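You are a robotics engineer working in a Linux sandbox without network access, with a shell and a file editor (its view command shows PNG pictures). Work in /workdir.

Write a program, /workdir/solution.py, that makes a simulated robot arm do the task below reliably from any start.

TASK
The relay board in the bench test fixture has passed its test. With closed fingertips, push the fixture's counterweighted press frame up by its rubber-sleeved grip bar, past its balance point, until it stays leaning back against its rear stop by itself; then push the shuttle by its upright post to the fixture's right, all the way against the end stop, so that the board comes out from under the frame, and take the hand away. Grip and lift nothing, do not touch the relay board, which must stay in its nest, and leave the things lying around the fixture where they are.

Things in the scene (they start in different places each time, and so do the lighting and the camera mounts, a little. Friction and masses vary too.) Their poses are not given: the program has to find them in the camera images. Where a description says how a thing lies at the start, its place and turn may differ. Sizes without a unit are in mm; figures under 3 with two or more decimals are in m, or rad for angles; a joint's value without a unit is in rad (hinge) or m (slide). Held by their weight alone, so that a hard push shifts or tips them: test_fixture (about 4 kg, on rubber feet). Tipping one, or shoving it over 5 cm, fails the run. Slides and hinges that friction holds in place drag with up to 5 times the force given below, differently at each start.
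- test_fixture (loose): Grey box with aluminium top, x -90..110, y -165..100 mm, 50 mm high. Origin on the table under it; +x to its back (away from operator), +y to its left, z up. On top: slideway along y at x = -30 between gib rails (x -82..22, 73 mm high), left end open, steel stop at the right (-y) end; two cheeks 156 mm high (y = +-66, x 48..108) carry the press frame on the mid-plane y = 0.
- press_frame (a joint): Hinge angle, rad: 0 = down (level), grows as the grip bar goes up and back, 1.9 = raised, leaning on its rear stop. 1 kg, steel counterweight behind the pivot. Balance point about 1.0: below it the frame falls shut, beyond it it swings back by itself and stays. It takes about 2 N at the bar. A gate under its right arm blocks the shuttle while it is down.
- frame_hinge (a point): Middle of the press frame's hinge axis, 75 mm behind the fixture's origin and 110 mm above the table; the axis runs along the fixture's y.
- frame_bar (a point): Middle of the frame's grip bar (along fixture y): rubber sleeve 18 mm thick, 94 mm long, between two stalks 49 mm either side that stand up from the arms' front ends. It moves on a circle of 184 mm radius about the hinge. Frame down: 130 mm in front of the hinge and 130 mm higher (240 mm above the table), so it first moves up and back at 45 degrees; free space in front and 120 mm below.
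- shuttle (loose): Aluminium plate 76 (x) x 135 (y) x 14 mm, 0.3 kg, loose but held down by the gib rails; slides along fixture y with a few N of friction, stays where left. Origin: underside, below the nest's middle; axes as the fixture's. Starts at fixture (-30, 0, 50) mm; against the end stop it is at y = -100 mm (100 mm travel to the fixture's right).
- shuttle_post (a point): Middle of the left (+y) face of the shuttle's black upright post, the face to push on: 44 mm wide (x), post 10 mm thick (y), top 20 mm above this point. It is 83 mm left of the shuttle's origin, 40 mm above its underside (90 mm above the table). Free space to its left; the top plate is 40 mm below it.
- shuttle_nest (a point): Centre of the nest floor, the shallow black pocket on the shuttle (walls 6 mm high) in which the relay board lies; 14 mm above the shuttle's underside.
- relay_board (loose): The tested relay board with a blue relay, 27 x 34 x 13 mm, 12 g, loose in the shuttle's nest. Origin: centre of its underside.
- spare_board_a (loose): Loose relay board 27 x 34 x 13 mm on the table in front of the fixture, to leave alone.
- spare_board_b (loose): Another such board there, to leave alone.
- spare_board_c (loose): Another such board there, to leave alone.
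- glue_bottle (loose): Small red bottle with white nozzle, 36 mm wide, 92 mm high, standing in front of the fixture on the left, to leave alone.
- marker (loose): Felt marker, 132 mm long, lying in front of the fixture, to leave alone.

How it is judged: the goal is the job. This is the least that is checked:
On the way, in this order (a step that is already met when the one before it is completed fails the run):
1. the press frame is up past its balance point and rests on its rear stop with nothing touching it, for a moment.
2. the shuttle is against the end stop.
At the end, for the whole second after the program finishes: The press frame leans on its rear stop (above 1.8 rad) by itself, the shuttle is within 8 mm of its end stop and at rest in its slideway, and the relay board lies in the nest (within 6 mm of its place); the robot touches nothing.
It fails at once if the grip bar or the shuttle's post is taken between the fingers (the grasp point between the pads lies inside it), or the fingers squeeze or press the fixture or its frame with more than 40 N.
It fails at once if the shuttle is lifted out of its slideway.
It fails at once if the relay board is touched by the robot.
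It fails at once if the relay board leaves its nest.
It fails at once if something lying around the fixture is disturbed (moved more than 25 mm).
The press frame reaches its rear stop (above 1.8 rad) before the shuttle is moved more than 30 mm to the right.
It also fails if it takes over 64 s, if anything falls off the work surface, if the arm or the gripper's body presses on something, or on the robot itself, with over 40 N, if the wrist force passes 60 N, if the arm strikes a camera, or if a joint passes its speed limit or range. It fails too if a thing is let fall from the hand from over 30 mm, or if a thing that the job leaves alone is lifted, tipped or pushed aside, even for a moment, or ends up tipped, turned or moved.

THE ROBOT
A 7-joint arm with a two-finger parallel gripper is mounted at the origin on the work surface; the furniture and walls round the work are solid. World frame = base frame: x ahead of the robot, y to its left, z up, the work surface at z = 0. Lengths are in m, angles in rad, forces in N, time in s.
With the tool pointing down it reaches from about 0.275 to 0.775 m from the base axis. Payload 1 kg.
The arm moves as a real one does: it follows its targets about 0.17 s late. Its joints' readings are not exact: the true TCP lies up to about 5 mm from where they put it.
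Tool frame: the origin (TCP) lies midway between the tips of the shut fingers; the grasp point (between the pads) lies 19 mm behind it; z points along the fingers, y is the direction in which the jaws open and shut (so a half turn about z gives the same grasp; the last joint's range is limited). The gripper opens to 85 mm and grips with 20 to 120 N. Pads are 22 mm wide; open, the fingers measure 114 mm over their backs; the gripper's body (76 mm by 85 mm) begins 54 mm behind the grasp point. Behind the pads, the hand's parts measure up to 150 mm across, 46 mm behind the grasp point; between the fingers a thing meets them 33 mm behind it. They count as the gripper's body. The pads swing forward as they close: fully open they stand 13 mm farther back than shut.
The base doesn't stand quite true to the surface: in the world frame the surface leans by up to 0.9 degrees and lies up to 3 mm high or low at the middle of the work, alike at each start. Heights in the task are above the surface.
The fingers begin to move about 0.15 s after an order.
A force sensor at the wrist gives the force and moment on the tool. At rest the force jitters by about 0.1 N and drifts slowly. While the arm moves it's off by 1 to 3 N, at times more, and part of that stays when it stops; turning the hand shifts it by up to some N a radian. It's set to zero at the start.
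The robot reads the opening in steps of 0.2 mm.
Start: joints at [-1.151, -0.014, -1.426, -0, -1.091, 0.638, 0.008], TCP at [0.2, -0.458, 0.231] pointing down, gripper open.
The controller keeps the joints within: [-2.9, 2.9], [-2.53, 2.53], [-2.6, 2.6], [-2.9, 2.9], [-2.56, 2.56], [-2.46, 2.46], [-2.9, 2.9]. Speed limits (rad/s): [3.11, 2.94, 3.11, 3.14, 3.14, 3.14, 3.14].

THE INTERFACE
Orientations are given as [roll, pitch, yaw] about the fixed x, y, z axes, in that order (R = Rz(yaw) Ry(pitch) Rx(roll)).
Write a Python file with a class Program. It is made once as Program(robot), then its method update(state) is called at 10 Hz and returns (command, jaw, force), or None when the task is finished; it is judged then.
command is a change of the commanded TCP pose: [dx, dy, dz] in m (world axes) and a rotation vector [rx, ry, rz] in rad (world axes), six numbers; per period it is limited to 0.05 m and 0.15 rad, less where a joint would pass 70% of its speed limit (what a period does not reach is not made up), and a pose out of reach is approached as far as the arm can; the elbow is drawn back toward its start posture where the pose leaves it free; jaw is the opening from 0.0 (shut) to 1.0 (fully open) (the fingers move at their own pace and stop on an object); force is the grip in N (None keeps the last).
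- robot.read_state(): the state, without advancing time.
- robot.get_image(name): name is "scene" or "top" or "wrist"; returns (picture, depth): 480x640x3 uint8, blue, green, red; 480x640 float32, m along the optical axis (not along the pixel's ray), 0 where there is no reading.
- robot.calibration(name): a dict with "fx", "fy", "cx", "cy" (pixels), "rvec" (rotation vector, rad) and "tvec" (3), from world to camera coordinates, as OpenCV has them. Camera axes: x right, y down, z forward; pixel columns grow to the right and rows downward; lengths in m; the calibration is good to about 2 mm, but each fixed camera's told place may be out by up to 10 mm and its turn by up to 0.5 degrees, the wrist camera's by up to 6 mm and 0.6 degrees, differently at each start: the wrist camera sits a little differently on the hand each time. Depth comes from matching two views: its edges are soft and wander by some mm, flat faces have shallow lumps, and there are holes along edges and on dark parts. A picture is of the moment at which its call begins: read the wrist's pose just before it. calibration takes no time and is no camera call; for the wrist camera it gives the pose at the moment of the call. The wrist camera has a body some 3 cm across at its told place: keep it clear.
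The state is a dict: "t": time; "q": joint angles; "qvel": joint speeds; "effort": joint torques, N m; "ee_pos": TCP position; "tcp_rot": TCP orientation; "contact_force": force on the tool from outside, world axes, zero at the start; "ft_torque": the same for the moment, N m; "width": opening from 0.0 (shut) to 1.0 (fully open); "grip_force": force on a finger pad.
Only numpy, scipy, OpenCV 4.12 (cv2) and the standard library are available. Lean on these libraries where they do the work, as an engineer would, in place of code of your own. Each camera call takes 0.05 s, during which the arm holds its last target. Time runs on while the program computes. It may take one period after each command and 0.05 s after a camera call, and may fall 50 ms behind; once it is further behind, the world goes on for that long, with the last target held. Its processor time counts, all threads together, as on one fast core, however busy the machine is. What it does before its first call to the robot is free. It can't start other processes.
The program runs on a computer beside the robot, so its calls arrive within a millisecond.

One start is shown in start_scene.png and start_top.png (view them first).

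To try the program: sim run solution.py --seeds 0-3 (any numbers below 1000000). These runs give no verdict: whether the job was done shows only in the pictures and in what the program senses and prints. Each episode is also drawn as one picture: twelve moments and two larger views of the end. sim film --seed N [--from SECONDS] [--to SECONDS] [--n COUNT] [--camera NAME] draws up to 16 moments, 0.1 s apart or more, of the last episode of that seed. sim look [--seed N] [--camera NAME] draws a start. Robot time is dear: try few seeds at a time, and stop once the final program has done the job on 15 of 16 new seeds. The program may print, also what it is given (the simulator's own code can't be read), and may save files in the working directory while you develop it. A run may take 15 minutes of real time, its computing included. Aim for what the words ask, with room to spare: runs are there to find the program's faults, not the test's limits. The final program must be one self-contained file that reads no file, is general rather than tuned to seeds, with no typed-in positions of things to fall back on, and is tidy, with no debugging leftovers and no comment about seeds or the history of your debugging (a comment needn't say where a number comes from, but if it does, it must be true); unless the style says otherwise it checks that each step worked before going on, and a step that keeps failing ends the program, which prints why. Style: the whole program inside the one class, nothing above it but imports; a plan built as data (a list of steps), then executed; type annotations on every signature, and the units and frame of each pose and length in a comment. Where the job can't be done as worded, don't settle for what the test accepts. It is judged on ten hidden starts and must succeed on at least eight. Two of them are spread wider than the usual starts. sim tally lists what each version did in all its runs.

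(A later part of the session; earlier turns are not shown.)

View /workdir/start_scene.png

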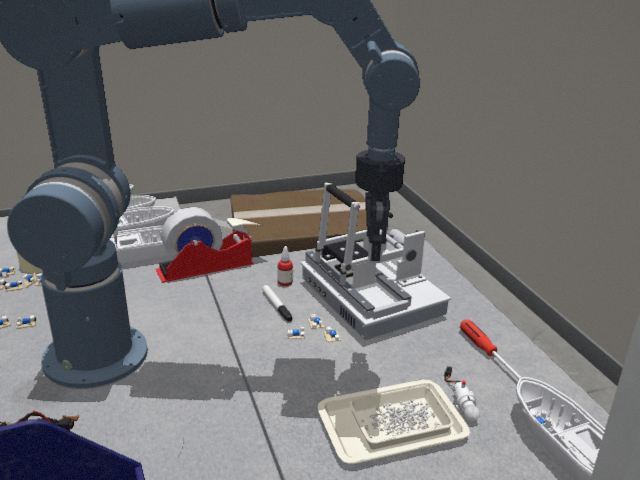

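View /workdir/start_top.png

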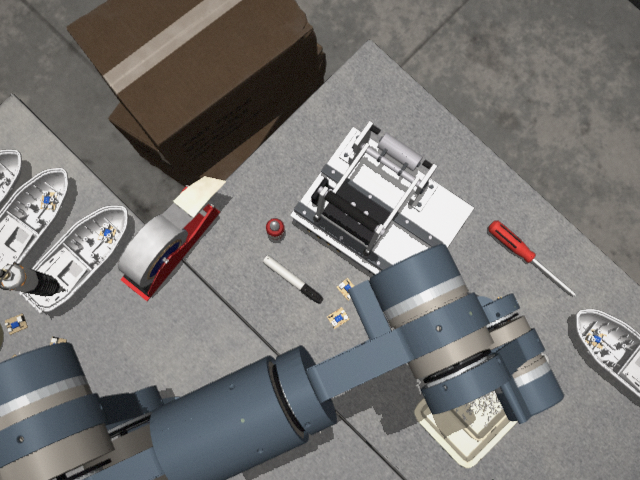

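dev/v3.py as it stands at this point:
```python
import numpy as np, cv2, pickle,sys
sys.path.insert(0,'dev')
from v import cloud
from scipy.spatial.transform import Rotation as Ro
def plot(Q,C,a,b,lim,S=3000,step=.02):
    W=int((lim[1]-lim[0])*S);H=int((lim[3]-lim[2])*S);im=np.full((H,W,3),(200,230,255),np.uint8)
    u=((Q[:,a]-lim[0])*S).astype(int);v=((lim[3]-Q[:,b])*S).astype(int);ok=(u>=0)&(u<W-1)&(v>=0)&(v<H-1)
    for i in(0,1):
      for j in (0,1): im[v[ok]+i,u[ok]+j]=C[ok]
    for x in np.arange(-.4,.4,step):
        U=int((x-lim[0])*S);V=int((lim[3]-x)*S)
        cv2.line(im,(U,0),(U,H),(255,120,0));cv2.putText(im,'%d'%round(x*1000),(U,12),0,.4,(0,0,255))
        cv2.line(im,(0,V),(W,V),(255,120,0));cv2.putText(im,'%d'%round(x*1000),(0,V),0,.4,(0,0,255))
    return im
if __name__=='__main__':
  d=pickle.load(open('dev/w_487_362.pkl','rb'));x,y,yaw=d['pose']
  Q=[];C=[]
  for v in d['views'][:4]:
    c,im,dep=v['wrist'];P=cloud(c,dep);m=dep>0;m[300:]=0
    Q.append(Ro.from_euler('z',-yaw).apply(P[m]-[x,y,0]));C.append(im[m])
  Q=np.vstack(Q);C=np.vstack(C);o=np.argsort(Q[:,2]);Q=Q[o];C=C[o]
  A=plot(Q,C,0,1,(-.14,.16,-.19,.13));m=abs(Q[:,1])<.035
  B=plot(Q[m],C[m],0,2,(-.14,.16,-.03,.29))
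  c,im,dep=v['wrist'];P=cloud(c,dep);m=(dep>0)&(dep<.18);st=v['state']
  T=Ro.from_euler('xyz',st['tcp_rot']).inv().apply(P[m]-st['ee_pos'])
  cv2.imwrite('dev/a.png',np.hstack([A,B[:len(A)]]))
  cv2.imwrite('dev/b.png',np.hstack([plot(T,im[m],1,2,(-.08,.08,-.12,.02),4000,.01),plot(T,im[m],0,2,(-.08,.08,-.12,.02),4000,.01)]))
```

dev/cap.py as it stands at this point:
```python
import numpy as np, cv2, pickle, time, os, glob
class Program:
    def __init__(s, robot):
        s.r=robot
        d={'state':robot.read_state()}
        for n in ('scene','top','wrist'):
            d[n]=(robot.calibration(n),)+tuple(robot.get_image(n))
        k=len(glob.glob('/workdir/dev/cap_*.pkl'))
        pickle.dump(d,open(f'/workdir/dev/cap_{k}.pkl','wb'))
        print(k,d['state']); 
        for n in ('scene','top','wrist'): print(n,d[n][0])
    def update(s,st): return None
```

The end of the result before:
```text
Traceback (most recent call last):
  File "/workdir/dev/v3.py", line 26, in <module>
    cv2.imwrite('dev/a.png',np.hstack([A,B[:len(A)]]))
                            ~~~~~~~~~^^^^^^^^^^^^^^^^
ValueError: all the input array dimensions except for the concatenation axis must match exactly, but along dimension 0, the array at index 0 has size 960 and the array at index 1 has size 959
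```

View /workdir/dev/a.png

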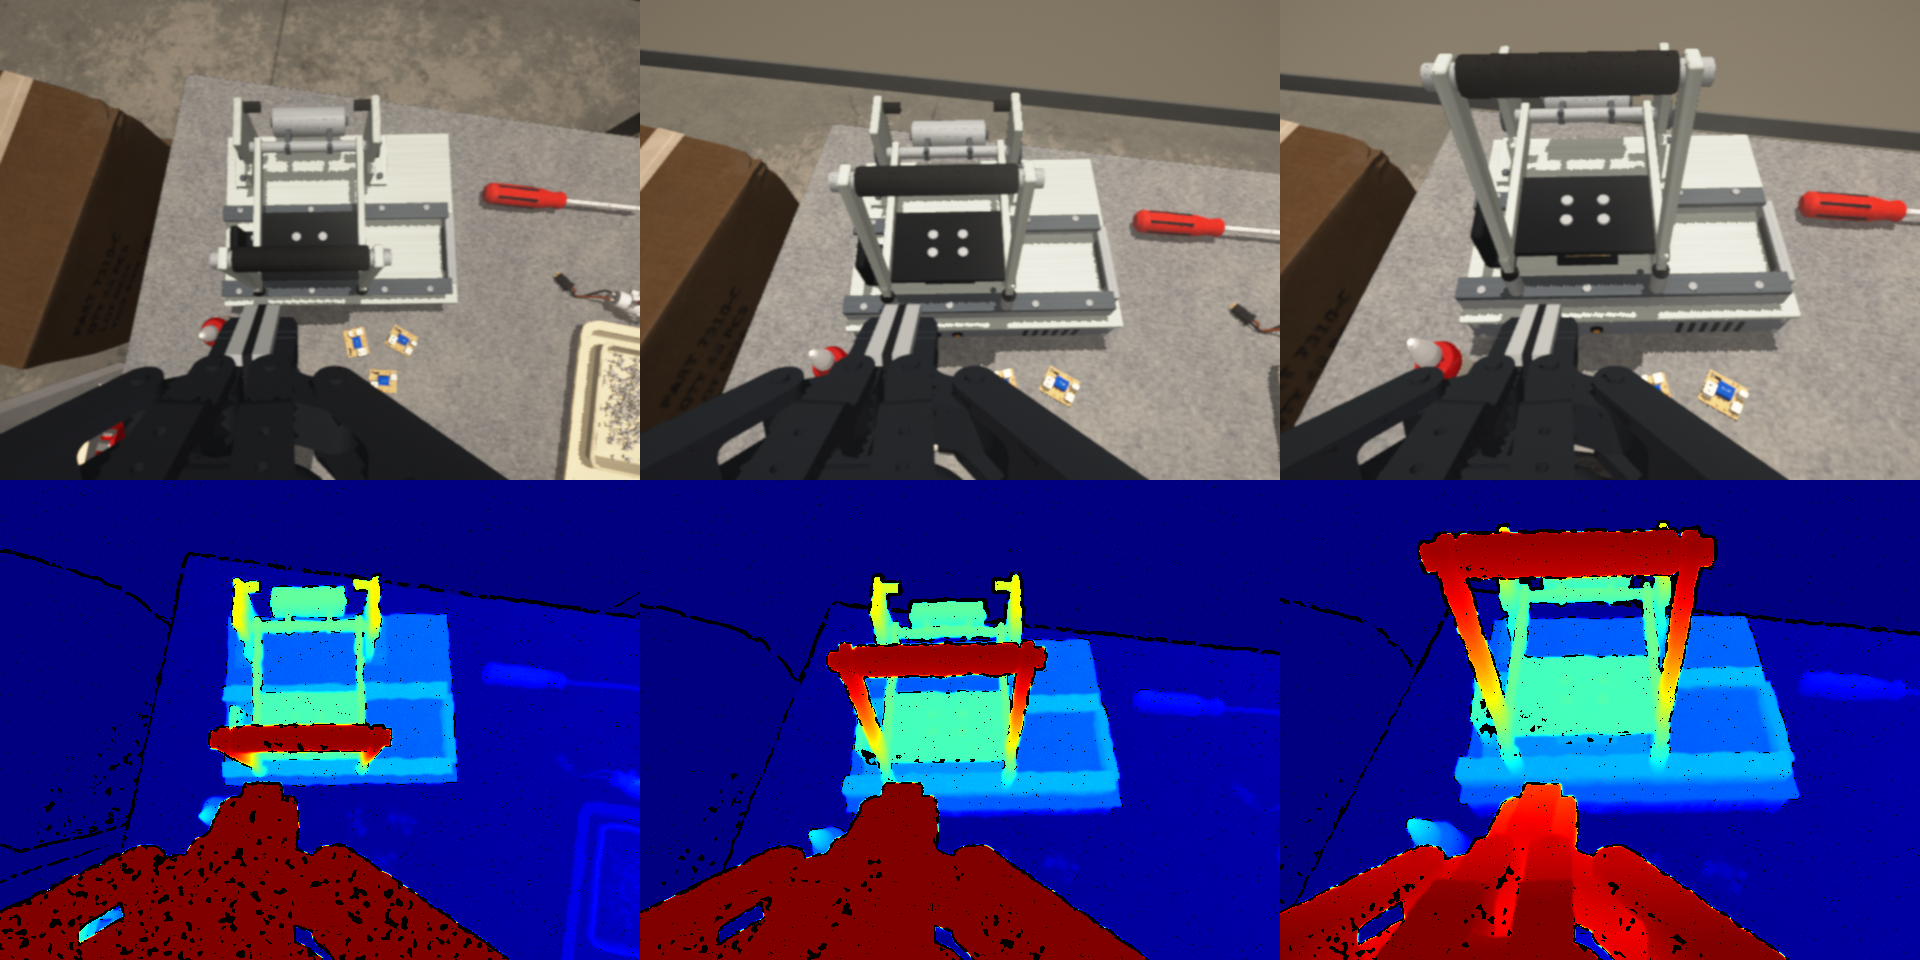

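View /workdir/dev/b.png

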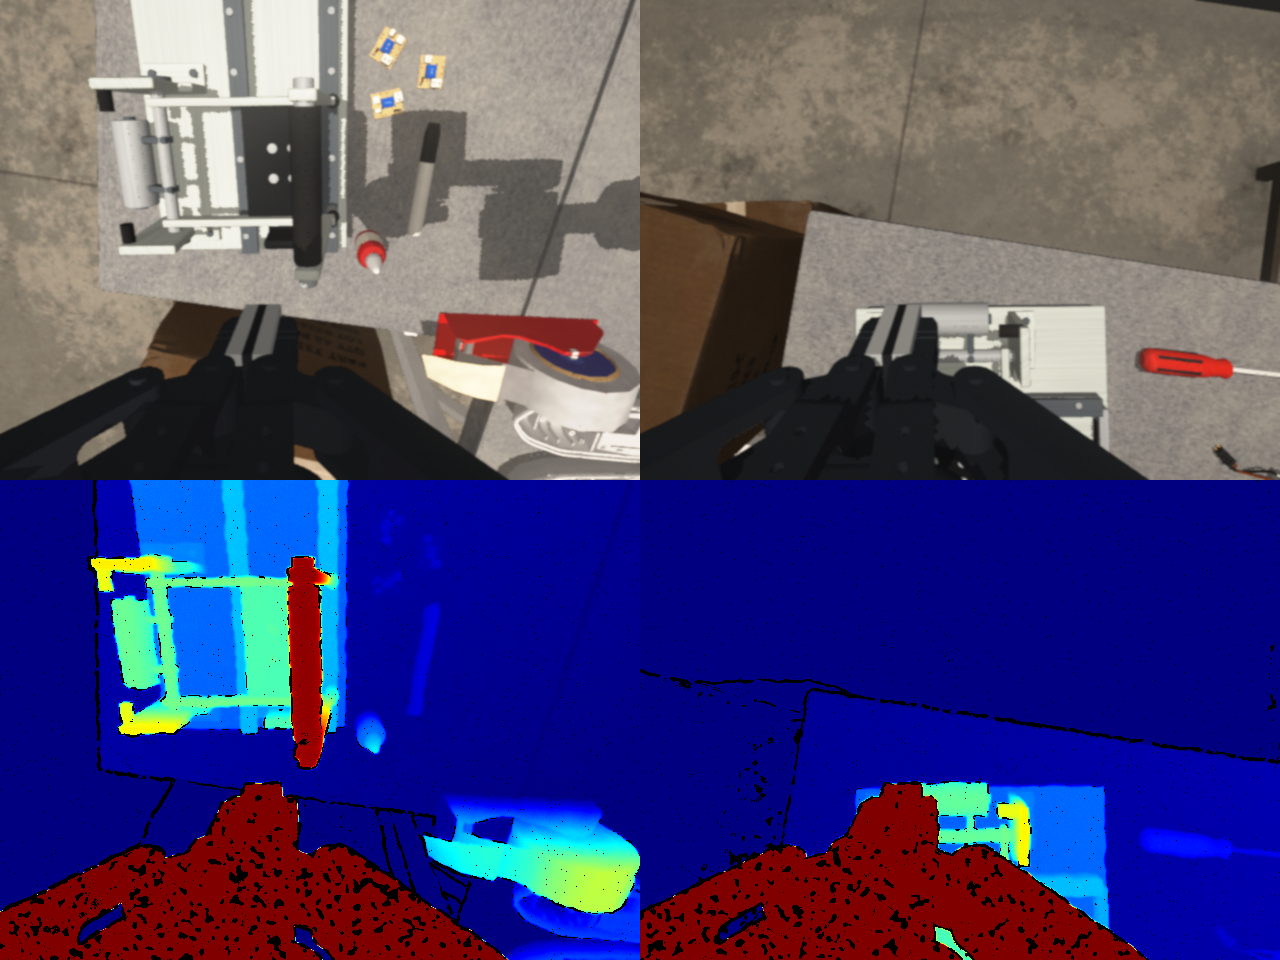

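```bash
cd /workdir; sed -i 's/W=int((lim\[1\]-lim\[0\])\*S);H=int(/W=round((lim[1]-lim[0])*S);H=round(/' dev/v3.py; python3 dev/v3.py
```

View /workdir/dev/a.png

View /workdir/dev/b.png

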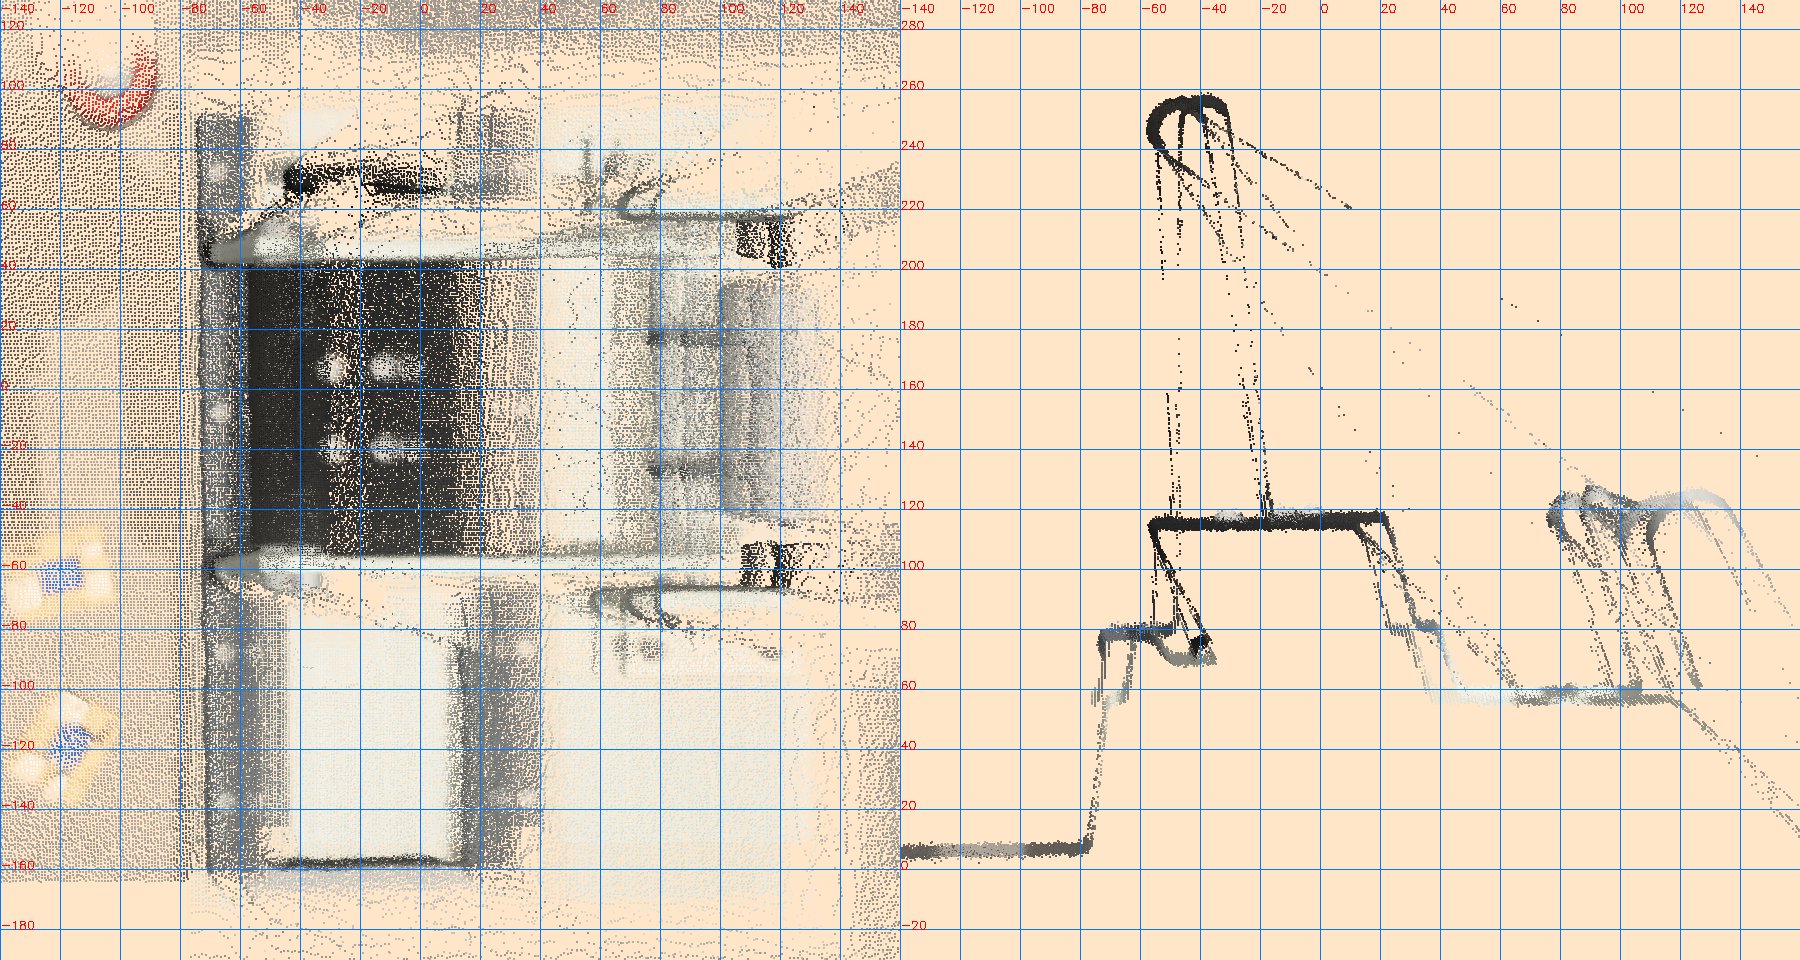

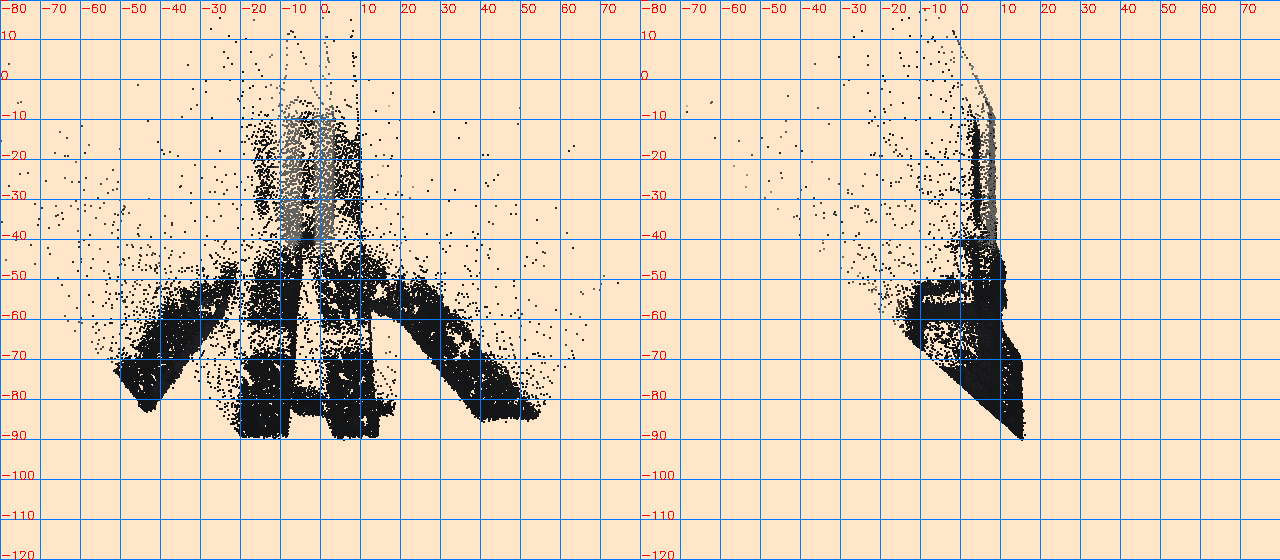

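```bash
cd /workdir; cat > solution.py <<'E'
from collections.abc import Iterator
from typing import Any

import cv2
import numpy as np
from scipy.optimize import least_squares
from scipy.spatial.transform import Rotation, Slerp


class Program:
    """Raise the test fixture's press frame, then slide its shuttle to the end stop.

    Units are m, rad, N and s throughout. Frames:
      world    the robot's base frame;
      fixture  origin on the table under the fixture, +x to its back, +y to its left, z up;
      tool     origin between the fingertips, z along the fingers, wrist camera on the +x side.
    """

    Pose = tuple[np.ndarray, Rotation]  # TCP position (m) and orientation
    Motion = Iterator[np.ndarray]       # one pose change (m, rad, world axes) per period

    class Failure(Exception):
        """A step did not work; the message says why."""

    PERIOD = 0.1  # s

    # Fixture geometry: m, fixture frame. Boxes are (x0, x1, y0, y1, z0, z1).
    BOXES = np.array([
        (-0.090, 0.110, -0.165, 0.100, 0.000, 0.050),   # base
        (-0.082, -0.063, -0.152, 0.098, 0.050, 0.073),  # front rail
        (0.003, 0.022, -0.152, 0.098, 0.050, 0.073),    # rear rail
        (-0.068, 0.008, -0.162, -0.152, 0.050, 0.070),  # end stop
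        (0.048, 0.108, 0.062, 0.070, 0.050, 0.156),     # left cheek
        (0.048, 0.108, -0.070, -0.062, 0.050, 0.156),   # right cheek
        (-0.065, 0.005, -0.045, 0.045, 0.102, 0.110),   # press plate, frame down
        (-0.065, 0.075, 0.045, 0.053, 0.102, 0.118),    # left arm, frame down
        (-0.065, 0.075, -0.053, -0.045, 0.102, 0.118),  # right arm, frame down
    ])
    HINGE = np.array([0.075, 0.0, 0.110])  # middle of the hinge axis
    BAR_ORBIT = 0.184                      # from the hinge axis to the bar's axis
    BAR_RADIUS = 0.009
    BAR_HALF_LENGTH = 0.062                # including the caps outside the stalks
    SLIDE_X = -0.030                       # centre line of the slideway
    POST_TOP = 0.110
    POST_THICKNESS = 0.010
    POST_END_Y = -0.017                    # the post's left face, shuttle against the end stop

    # Hinge angles, rad.
    BAR_ELEVATION = np.pi / 4  # of the bar over the hinge when the frame is down
    RELEASE_ANGLE = 1.3        # the push ends here, well past the balance point
    RAISED_ANGLE = 1.8         # above this the frame is on its rear stop

    # Hand, m.
    PAD_HALF_WIDTH = 0.011  # tool x, from the TCP to the pads' pushing edge
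    APPROACH_GAP = 0.020    # between pads and bar or post before a push
    PUSH_HEIGHT = 0.085     # fixture z of the fingertips on the post, above the rails

    # Forces, N.
    GRIP = 20.0
    BUMP_FORCE = 15.0   # aborts any motion other than the shuttle push
    SLIDE_FORCE = 28.0  # most that is put on the shuttle
    STOP_RISE = 5.0     # over the sliding friction: the end stop is reached

    def __init__(self, robot: Any) -> None:
        self.robot = robot
        self.state: dict = robot.read_state()
        self.target = self.tcp()             # commanded TCP pose, world
        self.trail: list[Program.Pose] = []  # poses commanded in the current try, world
        self.origin = np.zeros(3)            # fixture origin, m, world; set by find_fixture
        self.axes = Rotation.identity()      # fixture to world; set by find_fixture
        self.frame_angle = 0.0               # rad; the frame starts down
        self.post_y = 0.0                    # m, fixture, left face; set by measure_post
        self.stop_felt = False
        self.runner = self.execute(self.build_plan())

    def update(self, state: dict) -> tuple[np.ndarray, float, float] | None:
        self.state = state
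        command = next(self.runner, None)
        return None if command is None else (command, 0.0, self.GRIP)

    # ---------------------------------------------------------------- plan

    def build_plan(self) -> list[dict]:
        """Each step has motions (a method and its arguments) and a check that it worked."""
        # TCP poses: position in m, fixture frame; lean and turn in rad, see hand().
        front_view = (np.array([-0.090, 0.0, 0.340]), self.hand(0.48, 0.0))
        frame_view = (np.array([0.010, 0.060, 0.360]), self.hand(0.20, -np.pi / 2))
        post_view = (np.array([self.SLIDE_X, 0.075, 0.200]), self.hand(0.0, -np.pi / 2))
        travel_height = 0.340  # m, world z of the TCP, clear of the frame at any angle
        return [
            {"name": "find the fixture",
             "motions": [(self.rise_to, travel_height)],
             "check": self.find_fixture},
            {"name": "measure the fixture",
             "motions": [(self.move_to, front_view)],
             "check": self.fit_fixture},
            {"name": "raise the press frame",
             "motions": [(self.push_frame,), (self.rise_to, travel_height),
                         (self.move_to, frame_view)],
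             "check": self.check_frame_raised},
            {"name": "find the shuttle's post",
             "motions": [(self.move_to, post_view)],
             "check": self.measure_post},
            {"name": "push the shuttle to its end stop",
             "motions": [(self.push_shuttle,), (self.move_to, post_view)],
             "check": self.check_shuttle_out},
            {"name": "take the hand away",
             "motions": [(self.move_to, frame_view)],
             "check": self.check_frame_raised},
        ]

    def execute(self, plan: list[dict], tries: int = 3) -> Motion:
        """Run the steps in order; a step that fails every try ends the program."""
        for step in plan:
            for attempt in range(1, tries + 1):
                try:
                    yield from self.perform(step["motions"])
                    step["check"]()
                    break
                except self.Failure as reason:
                    print(f"{step['name']}: try {attempt} failed: {reason}")
            else:
                print(f"Stopped: could not {step['name']}.")
                return
        print("Done: the frame is on its rear stop and the shuttle against its end stop.")

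    def perform(self, motions: list[tuple]) -> Motion:
        """Run a step's motions; if one fails, back out the way the hand came."""
        self.trail = [self.target]
        try:
            for method, *arguments in motions:
                yield from method(*arguments)
        except self.Failure:
            for pose in self.trail[::-1]:
                yield self.command(pose)
            yield from self.settle()
            raise

    # -------------------------------------------------------------- pushes

    def push_frame(self) -> Motion:
        """Carry the bar along its circle on the edge of the shut pads until it swings away."""
        start = self.frame_angle
        end = min(max(self.RELEASE_ANGLE, start + 0.3), self.RAISED_ANGLE)
        position, rotation = self.bar_contact(start)
        entry = position - rotation.apply([self.APPROACH_GAP, 0.0, 0.0])  # m, fixture
        outside = entry - rotation.apply([0.0, 0.0, 0.060])               # m, fixture
        yield from self.rise_to(self.to_world((outside, rotation))[0][2])
        yield from self.move_to((np.r_[outside[:2], self.hand_position()[2]], rotation))
        yield from self.move_to((outside, rotation))
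        yield from self.move_to((entry, rotation), 0.08)
        yield from self.move_to((position, rotation), 0.02)
        angles = start + (end - start) * self.ease((end - start) / 0.25)  # 0.25 rad/s
        yield from self.follow([self.to_world(self.bar_contact(angle)) for angle in angles])
        yield from self.settle()

    def bar_contact(self, angle: float) -> Pose:
        """TCP pose (m, fixture) at which the pads touch the bar at this hinge angle (rad)."""
        span = [0.0, self.RELEASE_ANGLE]
        rotation = self.hand(np.interp(angle, span, [0.52, 0.24]), 0.0)
        # The tips reach this far (m) past the bar's axis: less at the end, so that
        # the press plate clears them as it swings up.
        overlap = np.interp(angle, span, [0.020, 0.012])
        offset = [-self.BAR_RADIUS - self.PAD_HALF_WIDTH, 0.0, overlap]  # m, tool
        return self.bar_centre(angle) + rotation.apply(offset), rotation

    def push_shuttle(self) -> Motion:
        """Come down left of the post and push it along the slideway until the stop is felt."""
        rotation = self.hand(0.0, -np.pi / 2)
        # Fixture y of the TCP (m): beside the post, at the stop, and where it starts to creep.
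        beside = self.post_y + self.PAD_HALF_WIDTH + self.APPROACH_GAP
        at_stop = self.POST_END_Y + self.PAD_HALF_WIDTH
        creep_from = at_stop + 0.012
        yield from self.move_to((np.array([self.SLIDE_X, beside, self.POST_TOP + 0.030]), rotation))
        yield from self.move_to((np.array([self.SLIDE_X, beside, self.PUSH_HEIGHT]), rotation), 0.06)

        self.stop_felt = False
        left = self.axes.apply([0.0, 1.0, 0.0])  # world
        rest_force = self.state["contact_force"]
        sliding = []  # N, resistance while the shuttle moves freely
        y = beside
        while y > at_stop - 0.020:
            resistance = (self.state["contact_force"] - rest_force) @ left
            pushed = beside - self.APPROACH_GAP - y  # m
            if y < creep_from and sliding:
                limit = min(np.median(sliding[-15:]) + self.STOP_RISE, self.SLIDE_FORCE)
                if resistance > limit:
                    self.stop_felt = True
                    break
            if np.linalg.norm(self.state["contact_force"] - rest_force) > self.SLIDE_FORCE:
                raise self.Failure("the shuttle is jammed")
            if pushed > 0.010 and y >= creep_from:
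                sliding.append(resistance)
            speed = min(np.interp(pushed, [0.005, 0.020], [0.015, 0.030]),
                        np.interp(y - creep_from, [0.0, 0.015], [0.006, 0.030]))  # m/s
            y -= speed * self.PERIOD
            pose = self.to_world((np.array([self.SLIDE_X, y, self.PUSH_HEIGHT]), rotation))
            self.trail.append(pose)
            yield self.command(pose)

        clear = y + self.APPROACH_GAP
        yield from self.move_to((np.array([self.SLIDE_X, clear, self.PUSH_HEIGHT]), rotation), 0.04,
                                self.SLIDE_FORCE + self.BUMP_FORCE)
        yield from self.move_to((np.array([self.SLIDE_X, clear, self.POST_TOP + 0.030]), rotation))

    # -------------------------------------------------------------- motion

    @staticmethod
    def hand(lean: float, turn: float) -> Rotation:
        """Tool orientation, fixture frame: fingers down, camera side turned from +x by
        `turn` (rad), then the fingertips swung toward +x by `lean` (rad)."""
        return Rotation.from_euler("xzy", [np.pi, turn, -lean])

    def tcp(self) -> Pose:
        """Measured TCP pose (m, world)."""
        return np.array(self.state["ee_pos"]), Rotation.from_euler("xyz", self.state["tcp_rot"])

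    def hand_position(self) -> np.ndarray:
        """Measured TCP position (m, fixture)."""
        return self.to_fixture(self.tcp()[0])

    def to_world(self, pose: Pose) -> Pose:
        return self.origin + self.axes.apply(pose[0]), self.axes * pose[1]

    def to_fixture(self, points: np.ndarray) -> np.ndarray:
        return self.axes.apply(points - self.origin, inverse=True)

    def rise_to(self, height: float) -> Motion:
        """Go straight up to this world z (m), unless already higher."""
        position, rotation = self.target
        if position[2] < height - 0.005:
            yield from self.follow(self.line((np.r_[position[:2], height], rotation), 0.15))
            yield from self.settle()

    def move_to(self, pose: Pose, speed: float = 0.15, limit: float = BUMP_FORCE) -> Motion:
        """Go straight to a pose (m, fixture) at this mean speed (m/s) and check arrival."""
        goal = self.to_world(pose)
        yield from self.follow(self.line(goal, speed), limit)
        yield from self.settle()
        miss = np.linalg.norm(self.tcp()[0] - goal[0])  # m
        if miss > 0.010:
            raise self.Failure(f"the hand ended {miss * 1000:.0f} mm from its goal")

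    def line(self, goal: Pose, speed: float) -> list[Pose]:
        """One pose (m, world) per period from the commanded pose to the goal."""
        position, rotation = self.target
        turn_time = (goal[1] * rotation.inv()).magnitude() / 0.7  # 0.7 rad/s
        shares = self.ease(max(np.linalg.norm(goal[0] - position) / speed, turn_time))
        turn = Slerp([0.0, 1.0], Rotation.concatenate([rotation, goal[1]]))
        return [(position + share * (goal[0] - position), turn(share)) for share in shares]

    def ease(self, duration: float) -> np.ndarray:
        """Progress up to 1, one value per period, that starts and stops smoothly."""
        count = max(int(np.ceil(duration / self.PERIOD)), 4)
        return (1.0 - np.cos(np.pi * np.arange(1, count + 1) / count)) / 2.0

    def follow(self, path: list[Pose], limit: float = BUMP_FORCE) -> Motion:
        """Command the poses (m, world) in turn; fail if the wrist force changes by `limit`."""
        rest_force = self.state["contact_force"]
        for pose in path:
            force = np.linalg.norm(self.state["contact_force"] - rest_force)
            if force > limit:
                raise self.Failure(f"the hand met {force:.0f} N on its way")
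            self.trail.append(pose)
            yield self.command(pose)

    def command(self, pose: Pose) -> np.ndarray:
        """Make a pose (m, world) the commanded one and return the change."""
        position, rotation = self.target
        self.target = pose
        return np.r_[pose[0] - position, (pose[1] * rotation.inv()).as_rotvec()]

    def settle(self) -> Motion:
        """Wait for the arm to stop, then take its pose as the commanded one."""
        for period in range(12):
            if period >= 3 and np.abs(self.state["qvel"]).max() < 0.02:
                break
            yield np.zeros(6)
        self.target = self.tcp()

    # ---------------------------------------------------------- perception

    def cloud(self, camera: str) -> np.ndarray:
        """Depth points of one picture (m, world), without the hand in the wrist view."""
        calibration = self.robot.calibration(camera)
        depth = self.robot.get_image(camera)[1]
        rows, columns = np.nonzero(depth > 0.18)  # m; the fingertips are nearer than this
        rays = np.c_[(columns - calibration["cx"]) / calibration["fx"],
                     (rows - calibration["cy"]) / calibration["fy"], np.ones(len(rows))]
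        points = rays * depth[rows, columns, None] - np.ravel(calibration["tvec"])
        return Rotation.from_rotvec(np.ravel(calibration["rvec"])).apply(points, inverse=True)

    def bar_centre(self, angle: float) -> np.ndarray:
        """Middle of the grip bar (m, fixture) at this hinge angle (rad)."""
        elevation = self.BAR_ELEVATION + angle
        return self.HINGE + self.BAR_ORBIT * np.array([-np.cos(elevation), 0.0, np.sin(elevation)])

    def height_map(self, camera: str, cell: float, size: int) -> np.ndarray:
        """Heights over the table (m; NaN if unseen) on a world grid centred on the base."""
        points = self.cloud(camera)
        table = points[(np.abs(points[:, 2]) < 0.03) & (np.hypot(*points[:, :2].T) < 0.8)][::20]
        if len(table) < 100:
            raise self.Failure(f"the {camera} camera does not see the table")
        design = np.c_[table[:, :2], np.ones(len(table))]

        def residual(plane: np.ndarray) -> np.ndarray:
            return design @ plane - table[:, 2]

        plane = least_squares(residual, [0.0, 0.0, np.median(table[:, 2])],
                              loss="cauchy", f_scale=0.002).x
        heights = points[:, 2] - points[:, :2] @ plane[:2] - plane[2]
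        cells = np.floor(points[:, :2] / cell + size / 2).astype(int)
        keep = (heights < 0.28) & ((cells >= 0) & (cells < size)).all(axis=1)  # not the arm
        grid = np.full((size, size), np.nan)
        np.fmax.at(grid, (cells[keep, 1], cells[keep, 0]), heights[keep])
        return grid

    def find_fixture(self) -> None:
        """Rough fixture pose: match its outline, height band by height band, at every yaw."""
        cell, size, half = 0.005, 360, 48  # m per cell; cells across the map, half the template
        seen = self.height_map("top", cell, size)
        seen = np.where(np.isnan(seen), self.height_map("scene", cell, size), seen)
        # Lowest and highest height (m) and weight, for the table, the deck, the frame, the bar.
        bands = [(-0.03, 0.025, 1.0), (0.03, 0.085, 1.0), (0.085, 0.18, 1.0), (0.21, 0.27, 4.0)]
        layers = [((seen > low) & (seen < high)).astype(np.float32) for low, high, _ in bands]

        # The template's shapes (m, fixture): a margin of bare table, the boxes, the bar.
        bar_x, _, bar_z = self.bar_centre(0.0)
        shapes = [self.BOXES[0] + (-0.025, 0.025, -0.025, 0.025, 0.0, -0.050), *self.BOXES,
                  (bar_x - self.BAR_RADIUS, bar_x + self.BAR_RADIUS,
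                   -self.BAR_HALF_LENGTH, self.BAR_HALF_LENGTH, 0.0, bar_z)]
        grid_y, grid_x = np.mgrid[-half:half + 1, -half:half + 1] * cell
        matches = []
        for yaw in np.radians(np.arange(-180, 180, 4)):
            x = np.cos(yaw) * grid_x + np.sin(yaw) * grid_y
            y = np.cos(yaw) * grid_y - np.sin(yaw) * grid_x
            model = np.full(x.shape, np.nan)
            for x0, x1, y0, y1, _, top in shapes:
                model[(x > x0) & (x < x1) & (y > y0) & (y < y1)] = top
            templates = [weight * ((model > low) & (model < high)).astype(np.float32)
                         for low, high, weight in bands]
            scores = sum(cv2.matchTemplate(layer, template, cv2.TM_CCORR)
                         for layer, template in zip(layers, templates))
            _, score, _, corner = cv2.minMaxLoc(scores)
            matches.append((score / np.sum(templates), yaw, corner))
        share, yaw, corner = max(matches)
        if share < 0.45:
            raise self.Failure(f"the best match covers only {share:.0%} of the fixture")
        self.origin = np.r_[(np.array(corner) + half + 0.5 - size / 2) * cell, 0.0]
        self.axes = Rotation.from_euler("z", yaw)

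    def surface_distance(self, points: np.ndarray) -> np.ndarray:
        """Signed distance (m) of points (m, fixture) to the table and the shut fixture."""
        low, high = self.BOXES[:, 0::2], self.BOXES[:, 1::2]
        beyond = np.maximum(low - points[:, None], points[:, None] - high)
        boxes = np.linalg.norm(np.maximum(beyond, 0.0), axis=2) + np.minimum(beyond.max(axis=2), 0.0)
        offset = points - self.bar_centre(0.0)
        offset[:, 1] = np.maximum(np.abs(offset[:, 1]) - self.BAR_HALF_LENGTH + self.BAR_RADIUS, 0.0)
        bar = np.linalg.norm(offset, axis=1) - self.BAR_RADIUS
        return np.c_[boxes, bar, points[:, 2]].min(axis=1)

    def fit_fixture(self) -> None:
        """Refine the fixture pose by fitting its shape to the wrist camera's depth."""
        points = self.to_fixture(self.cloud("wrist"))
        points = points[((points > (-0.13, -0.20, -0.03)) & (points < (0.14, 0.14, 0.28))).all(axis=1)]
        if len(points) < 5000:
            raise self.Failure("the wrist camera does not see the fixture")
        points = points[np.random.default_rng(0).choice(len(points), 4000, replace=False)]

        def corrected(shift: np.ndarray) -> np.ndarray:
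            return Rotation.from_rotvec(shift[3:]).apply(points - shift[:3], inverse=True)

        def residual(shift: np.ndarray) -> np.ndarray:
            return self.surface_distance(corrected(shift))

        shift = np.zeros(6)  # m and rotation vector, in the fixture frame known so far
        for scale in (0.010, 0.002):  # m
            shift = least_squares(residual, shift, loss="cauchy", f_scale=scale,
                                  x_scale=[1, 1, 1, 8, 8, 8], ftol=1e-4, max_nfev=25).x
        fits = np.abs(residual(shift)) < 0.004
        on_bar = corrected(shift)[:, 2] > 0.225
        self.origin, self.axes = self.to_world((shift[:3], Rotation.from_rotvec(shift[3:])))
        if fits.mean() < 0.7 or on_bar.sum() < 40 or fits[on_bar].mean() < 0.6:
            raise self.Failure("the wrist picture does not fit the fixture with its frame down")

    def check_frame_raised(self) -> None:
        """Measure the hinge angle from where the bar lies on its circle."""
        x, y, z = (self.to_fixture(self.cloud("wrist")) - self.HINGE).T
        on_circle = (np.abs(y) < 0.035) & (z > 0.03) & (np.abs(np.hypot(x, z) - self.BAR_ORBIT) < 0.018)
        if on_circle.sum() < 100:
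            raise self.Failure("the grip bar is not in sight")
        # The camera sees the bar's near side: its axis lies about a radius farther along the ray.
        calibration = self.robot.calibration("wrist")
        eye = -Rotation.from_rotvec(np.ravel(calibration["rvec"])).apply(
            np.ravel(calibration["tvec"]), inverse=True)  # m, world
        surface = np.median(np.c_[x, y, z][on_circle], axis=0)  # m, fixture axes, from the hinge
        ray = surface + self.HINGE - self.to_fixture(eye)
        axis = surface + 0.8 * self.BAR_RADIUS * ray / np.linalg.norm(ray)
        self.frame_angle = max(np.arctan2(axis[2], -axis[0]) - self.BAR_ELEVATION, 0.0)
        if self.frame_angle < self.RAISED_ANGLE:
            raise self.Failure(f"the frame stands at {self.frame_angle:.2f} rad")

    def measure_post(self) -> None:
        """Find the post's top, the only thing that high over the slideway with the frame up."""
        x, y, z = self.to_fixture(self.cloud("wrist")).T
        top = (np.abs(x - self.SLIDE_X) < 0.020) & (np.abs(y - 0.03) < 0.09) \
            & (np.abs(z - self.POST_TOP) < 0.012)
        if top.sum() < 50:
            raise self.Failure("the shuttle's post is not in sight")
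        top &= z > np.percentile(z[top], 80) - 0.003
        self.post_y = np.median(y[top]) + self.POST_THICKNESS / 2

    def check_shuttle_out(self) -> None:
        """The end stop must have been felt, and the post seen where the stop holds it."""
        self.measure_post()
        short = self.post_y - self.POST_END_Y  # m
        if not self.stop_felt or short > 0.010:
            raise self.Failure(f"the shuttle seems {short * 1000:.0f} mm short of its end stop")
E
cat > dev/off.py <<'E'
import sys,pickle,time,numpy as np
sys.path.insert(0,'.')
src=open('solution.py').read().replace("        if share < 0.45","        print('share',share)\n        if share < 0.45").replace("        if fits.mean() <","        print('fit',fits.mean(),on_bar.sum(),fits[on_bar].mean())\n        if fits.mean() <")
exec(src)
class Rb:
    def __init__(s,d):s.d=d
    def read_state(s):return s.d['state']
    def calibration(s,n):return s.d[n][0]
    def get_image(s,n):return s.d[n][1:]
def show(p):print((p.origin*1000).round(1),p.axes.as_euler('xyz',degrees=True).round(2))
for k in range(6):
    p=Program(Rb(pickle.load(open(f'dev/cap_{k}.pkl','rb'))));p.find_fixture();show(p)
for f in ('w_487_362','w_537_372'):
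    d=pickle.load(open(f'dev/{f}.pkl','rb'));x,y,yaw=d['pose']
    for i,e in [(0,(0,0,0)),(0,(.02,.02,.1)),(0,(-.02,.02,-.1)),(0,(.02,-.02,-.1)),(0,(-.02,-.02,.1)),(1,(0,0,0)),(3,(0,0,0))]:
        p=Program(Rb(d['views'][i]));p.origin=np.array([x+e[0],y+e[1],0]);p.axes=Rotation.from_euler('z',yaw+e[2]);t=time.time()
        try:p.fit_fixture()
        except Exception as E:print(E)
        print(i,round(time.time()-t,2),end=' ');show(p)
E
python3 dev/off.py
```

```text
share 0.7186312
[ 537.5 -372.5    0. ] [  0.   0. -52.]
share 0.73770493
[ 487.5 -362.5    0. ] [  0.   0. -36.]
share 0.74209595
[ 422.5 -317.5    0. ] [  0.   0. -44.]
share 0.7426148
[ 467.5 -347.5    0. ] [  0.   0. -52.]
share 0.7399824
[ 492.5 -382.5    0. ] [  0.   0. -52.]
share 0.74414515
[ 452.5 -297.5    0. ] [  0.   0. -48.]
fit 0.8185 286 0.951048951048951
0 0.21 [ 492.3 -373.4    7.5] [ -0.7   -0.38 -35.34]
fit 0.836 274 0.9671532846715328
0 0.28 [ 492.3 -373.2    7.5] [ -0.71  -0.36 -35.25]
fit 0.85675 296 0.9594594594594594
0 0.23 [ 491.9 -373.6    7.6] [ -0.72  -0.35 -35.28]
fit 0.8305 288 0.9826388888888888
0 0.16 [ 492.  -373.6    7.5] [ -0.71  -0.38 -35.18]
fit 0.8385 287 0.9651567944250871
0 0.19 [ 492.4 -373.5    7.5] [ -0.69  -0.36 -35.21]
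fit 0.81675 394 0.9644670050761421
1 0.25 [ 491.5 -373.8    6.6] [ -0.83  -0.38 -35.34]
fit 0.8325 311 0.9742765273311897
3 0.19 [ 498.7 -380.4    8.6] [ -0.78  -0.77 -34.83]
fit 0.8255 305 0.980327868852459
0 0.2 [ 526.7 -375.4    3.2] [ -0.68  -0.69 -51.39]
fit 0.84025 290 0.9862068965517241
0 0.18 [ 527.1 -375.2    3.1] [ -0.71  -0.71 -51.46]
fit 0.83 273 0.9706959706959707
0 0.15 [ 527.1 -374.8    3.2] [ -0.66  -0.7  -51.66]
fit 0.8425 329 0.9787234042553191
0 0.26 [ 527.1 -375.     3.1] [ -0.66  -0.71 -51.72]
fit 0.84475 304 0.9868421052631579
0 0.24 [ 526.9 -375.3    3.2] [ -0.59  -0.72 -51.52]
fit 0.822 441 0.9705215419501134
1 0.16 [ 528.  -374.3    1.7] [ -0.43  -0.66 -51.29]
fit 0.8415 288 0.9722222222222222
3 0.17 [ 532.5 -373.9    4.5] [ -0.75  -0.56 -51.16]
```

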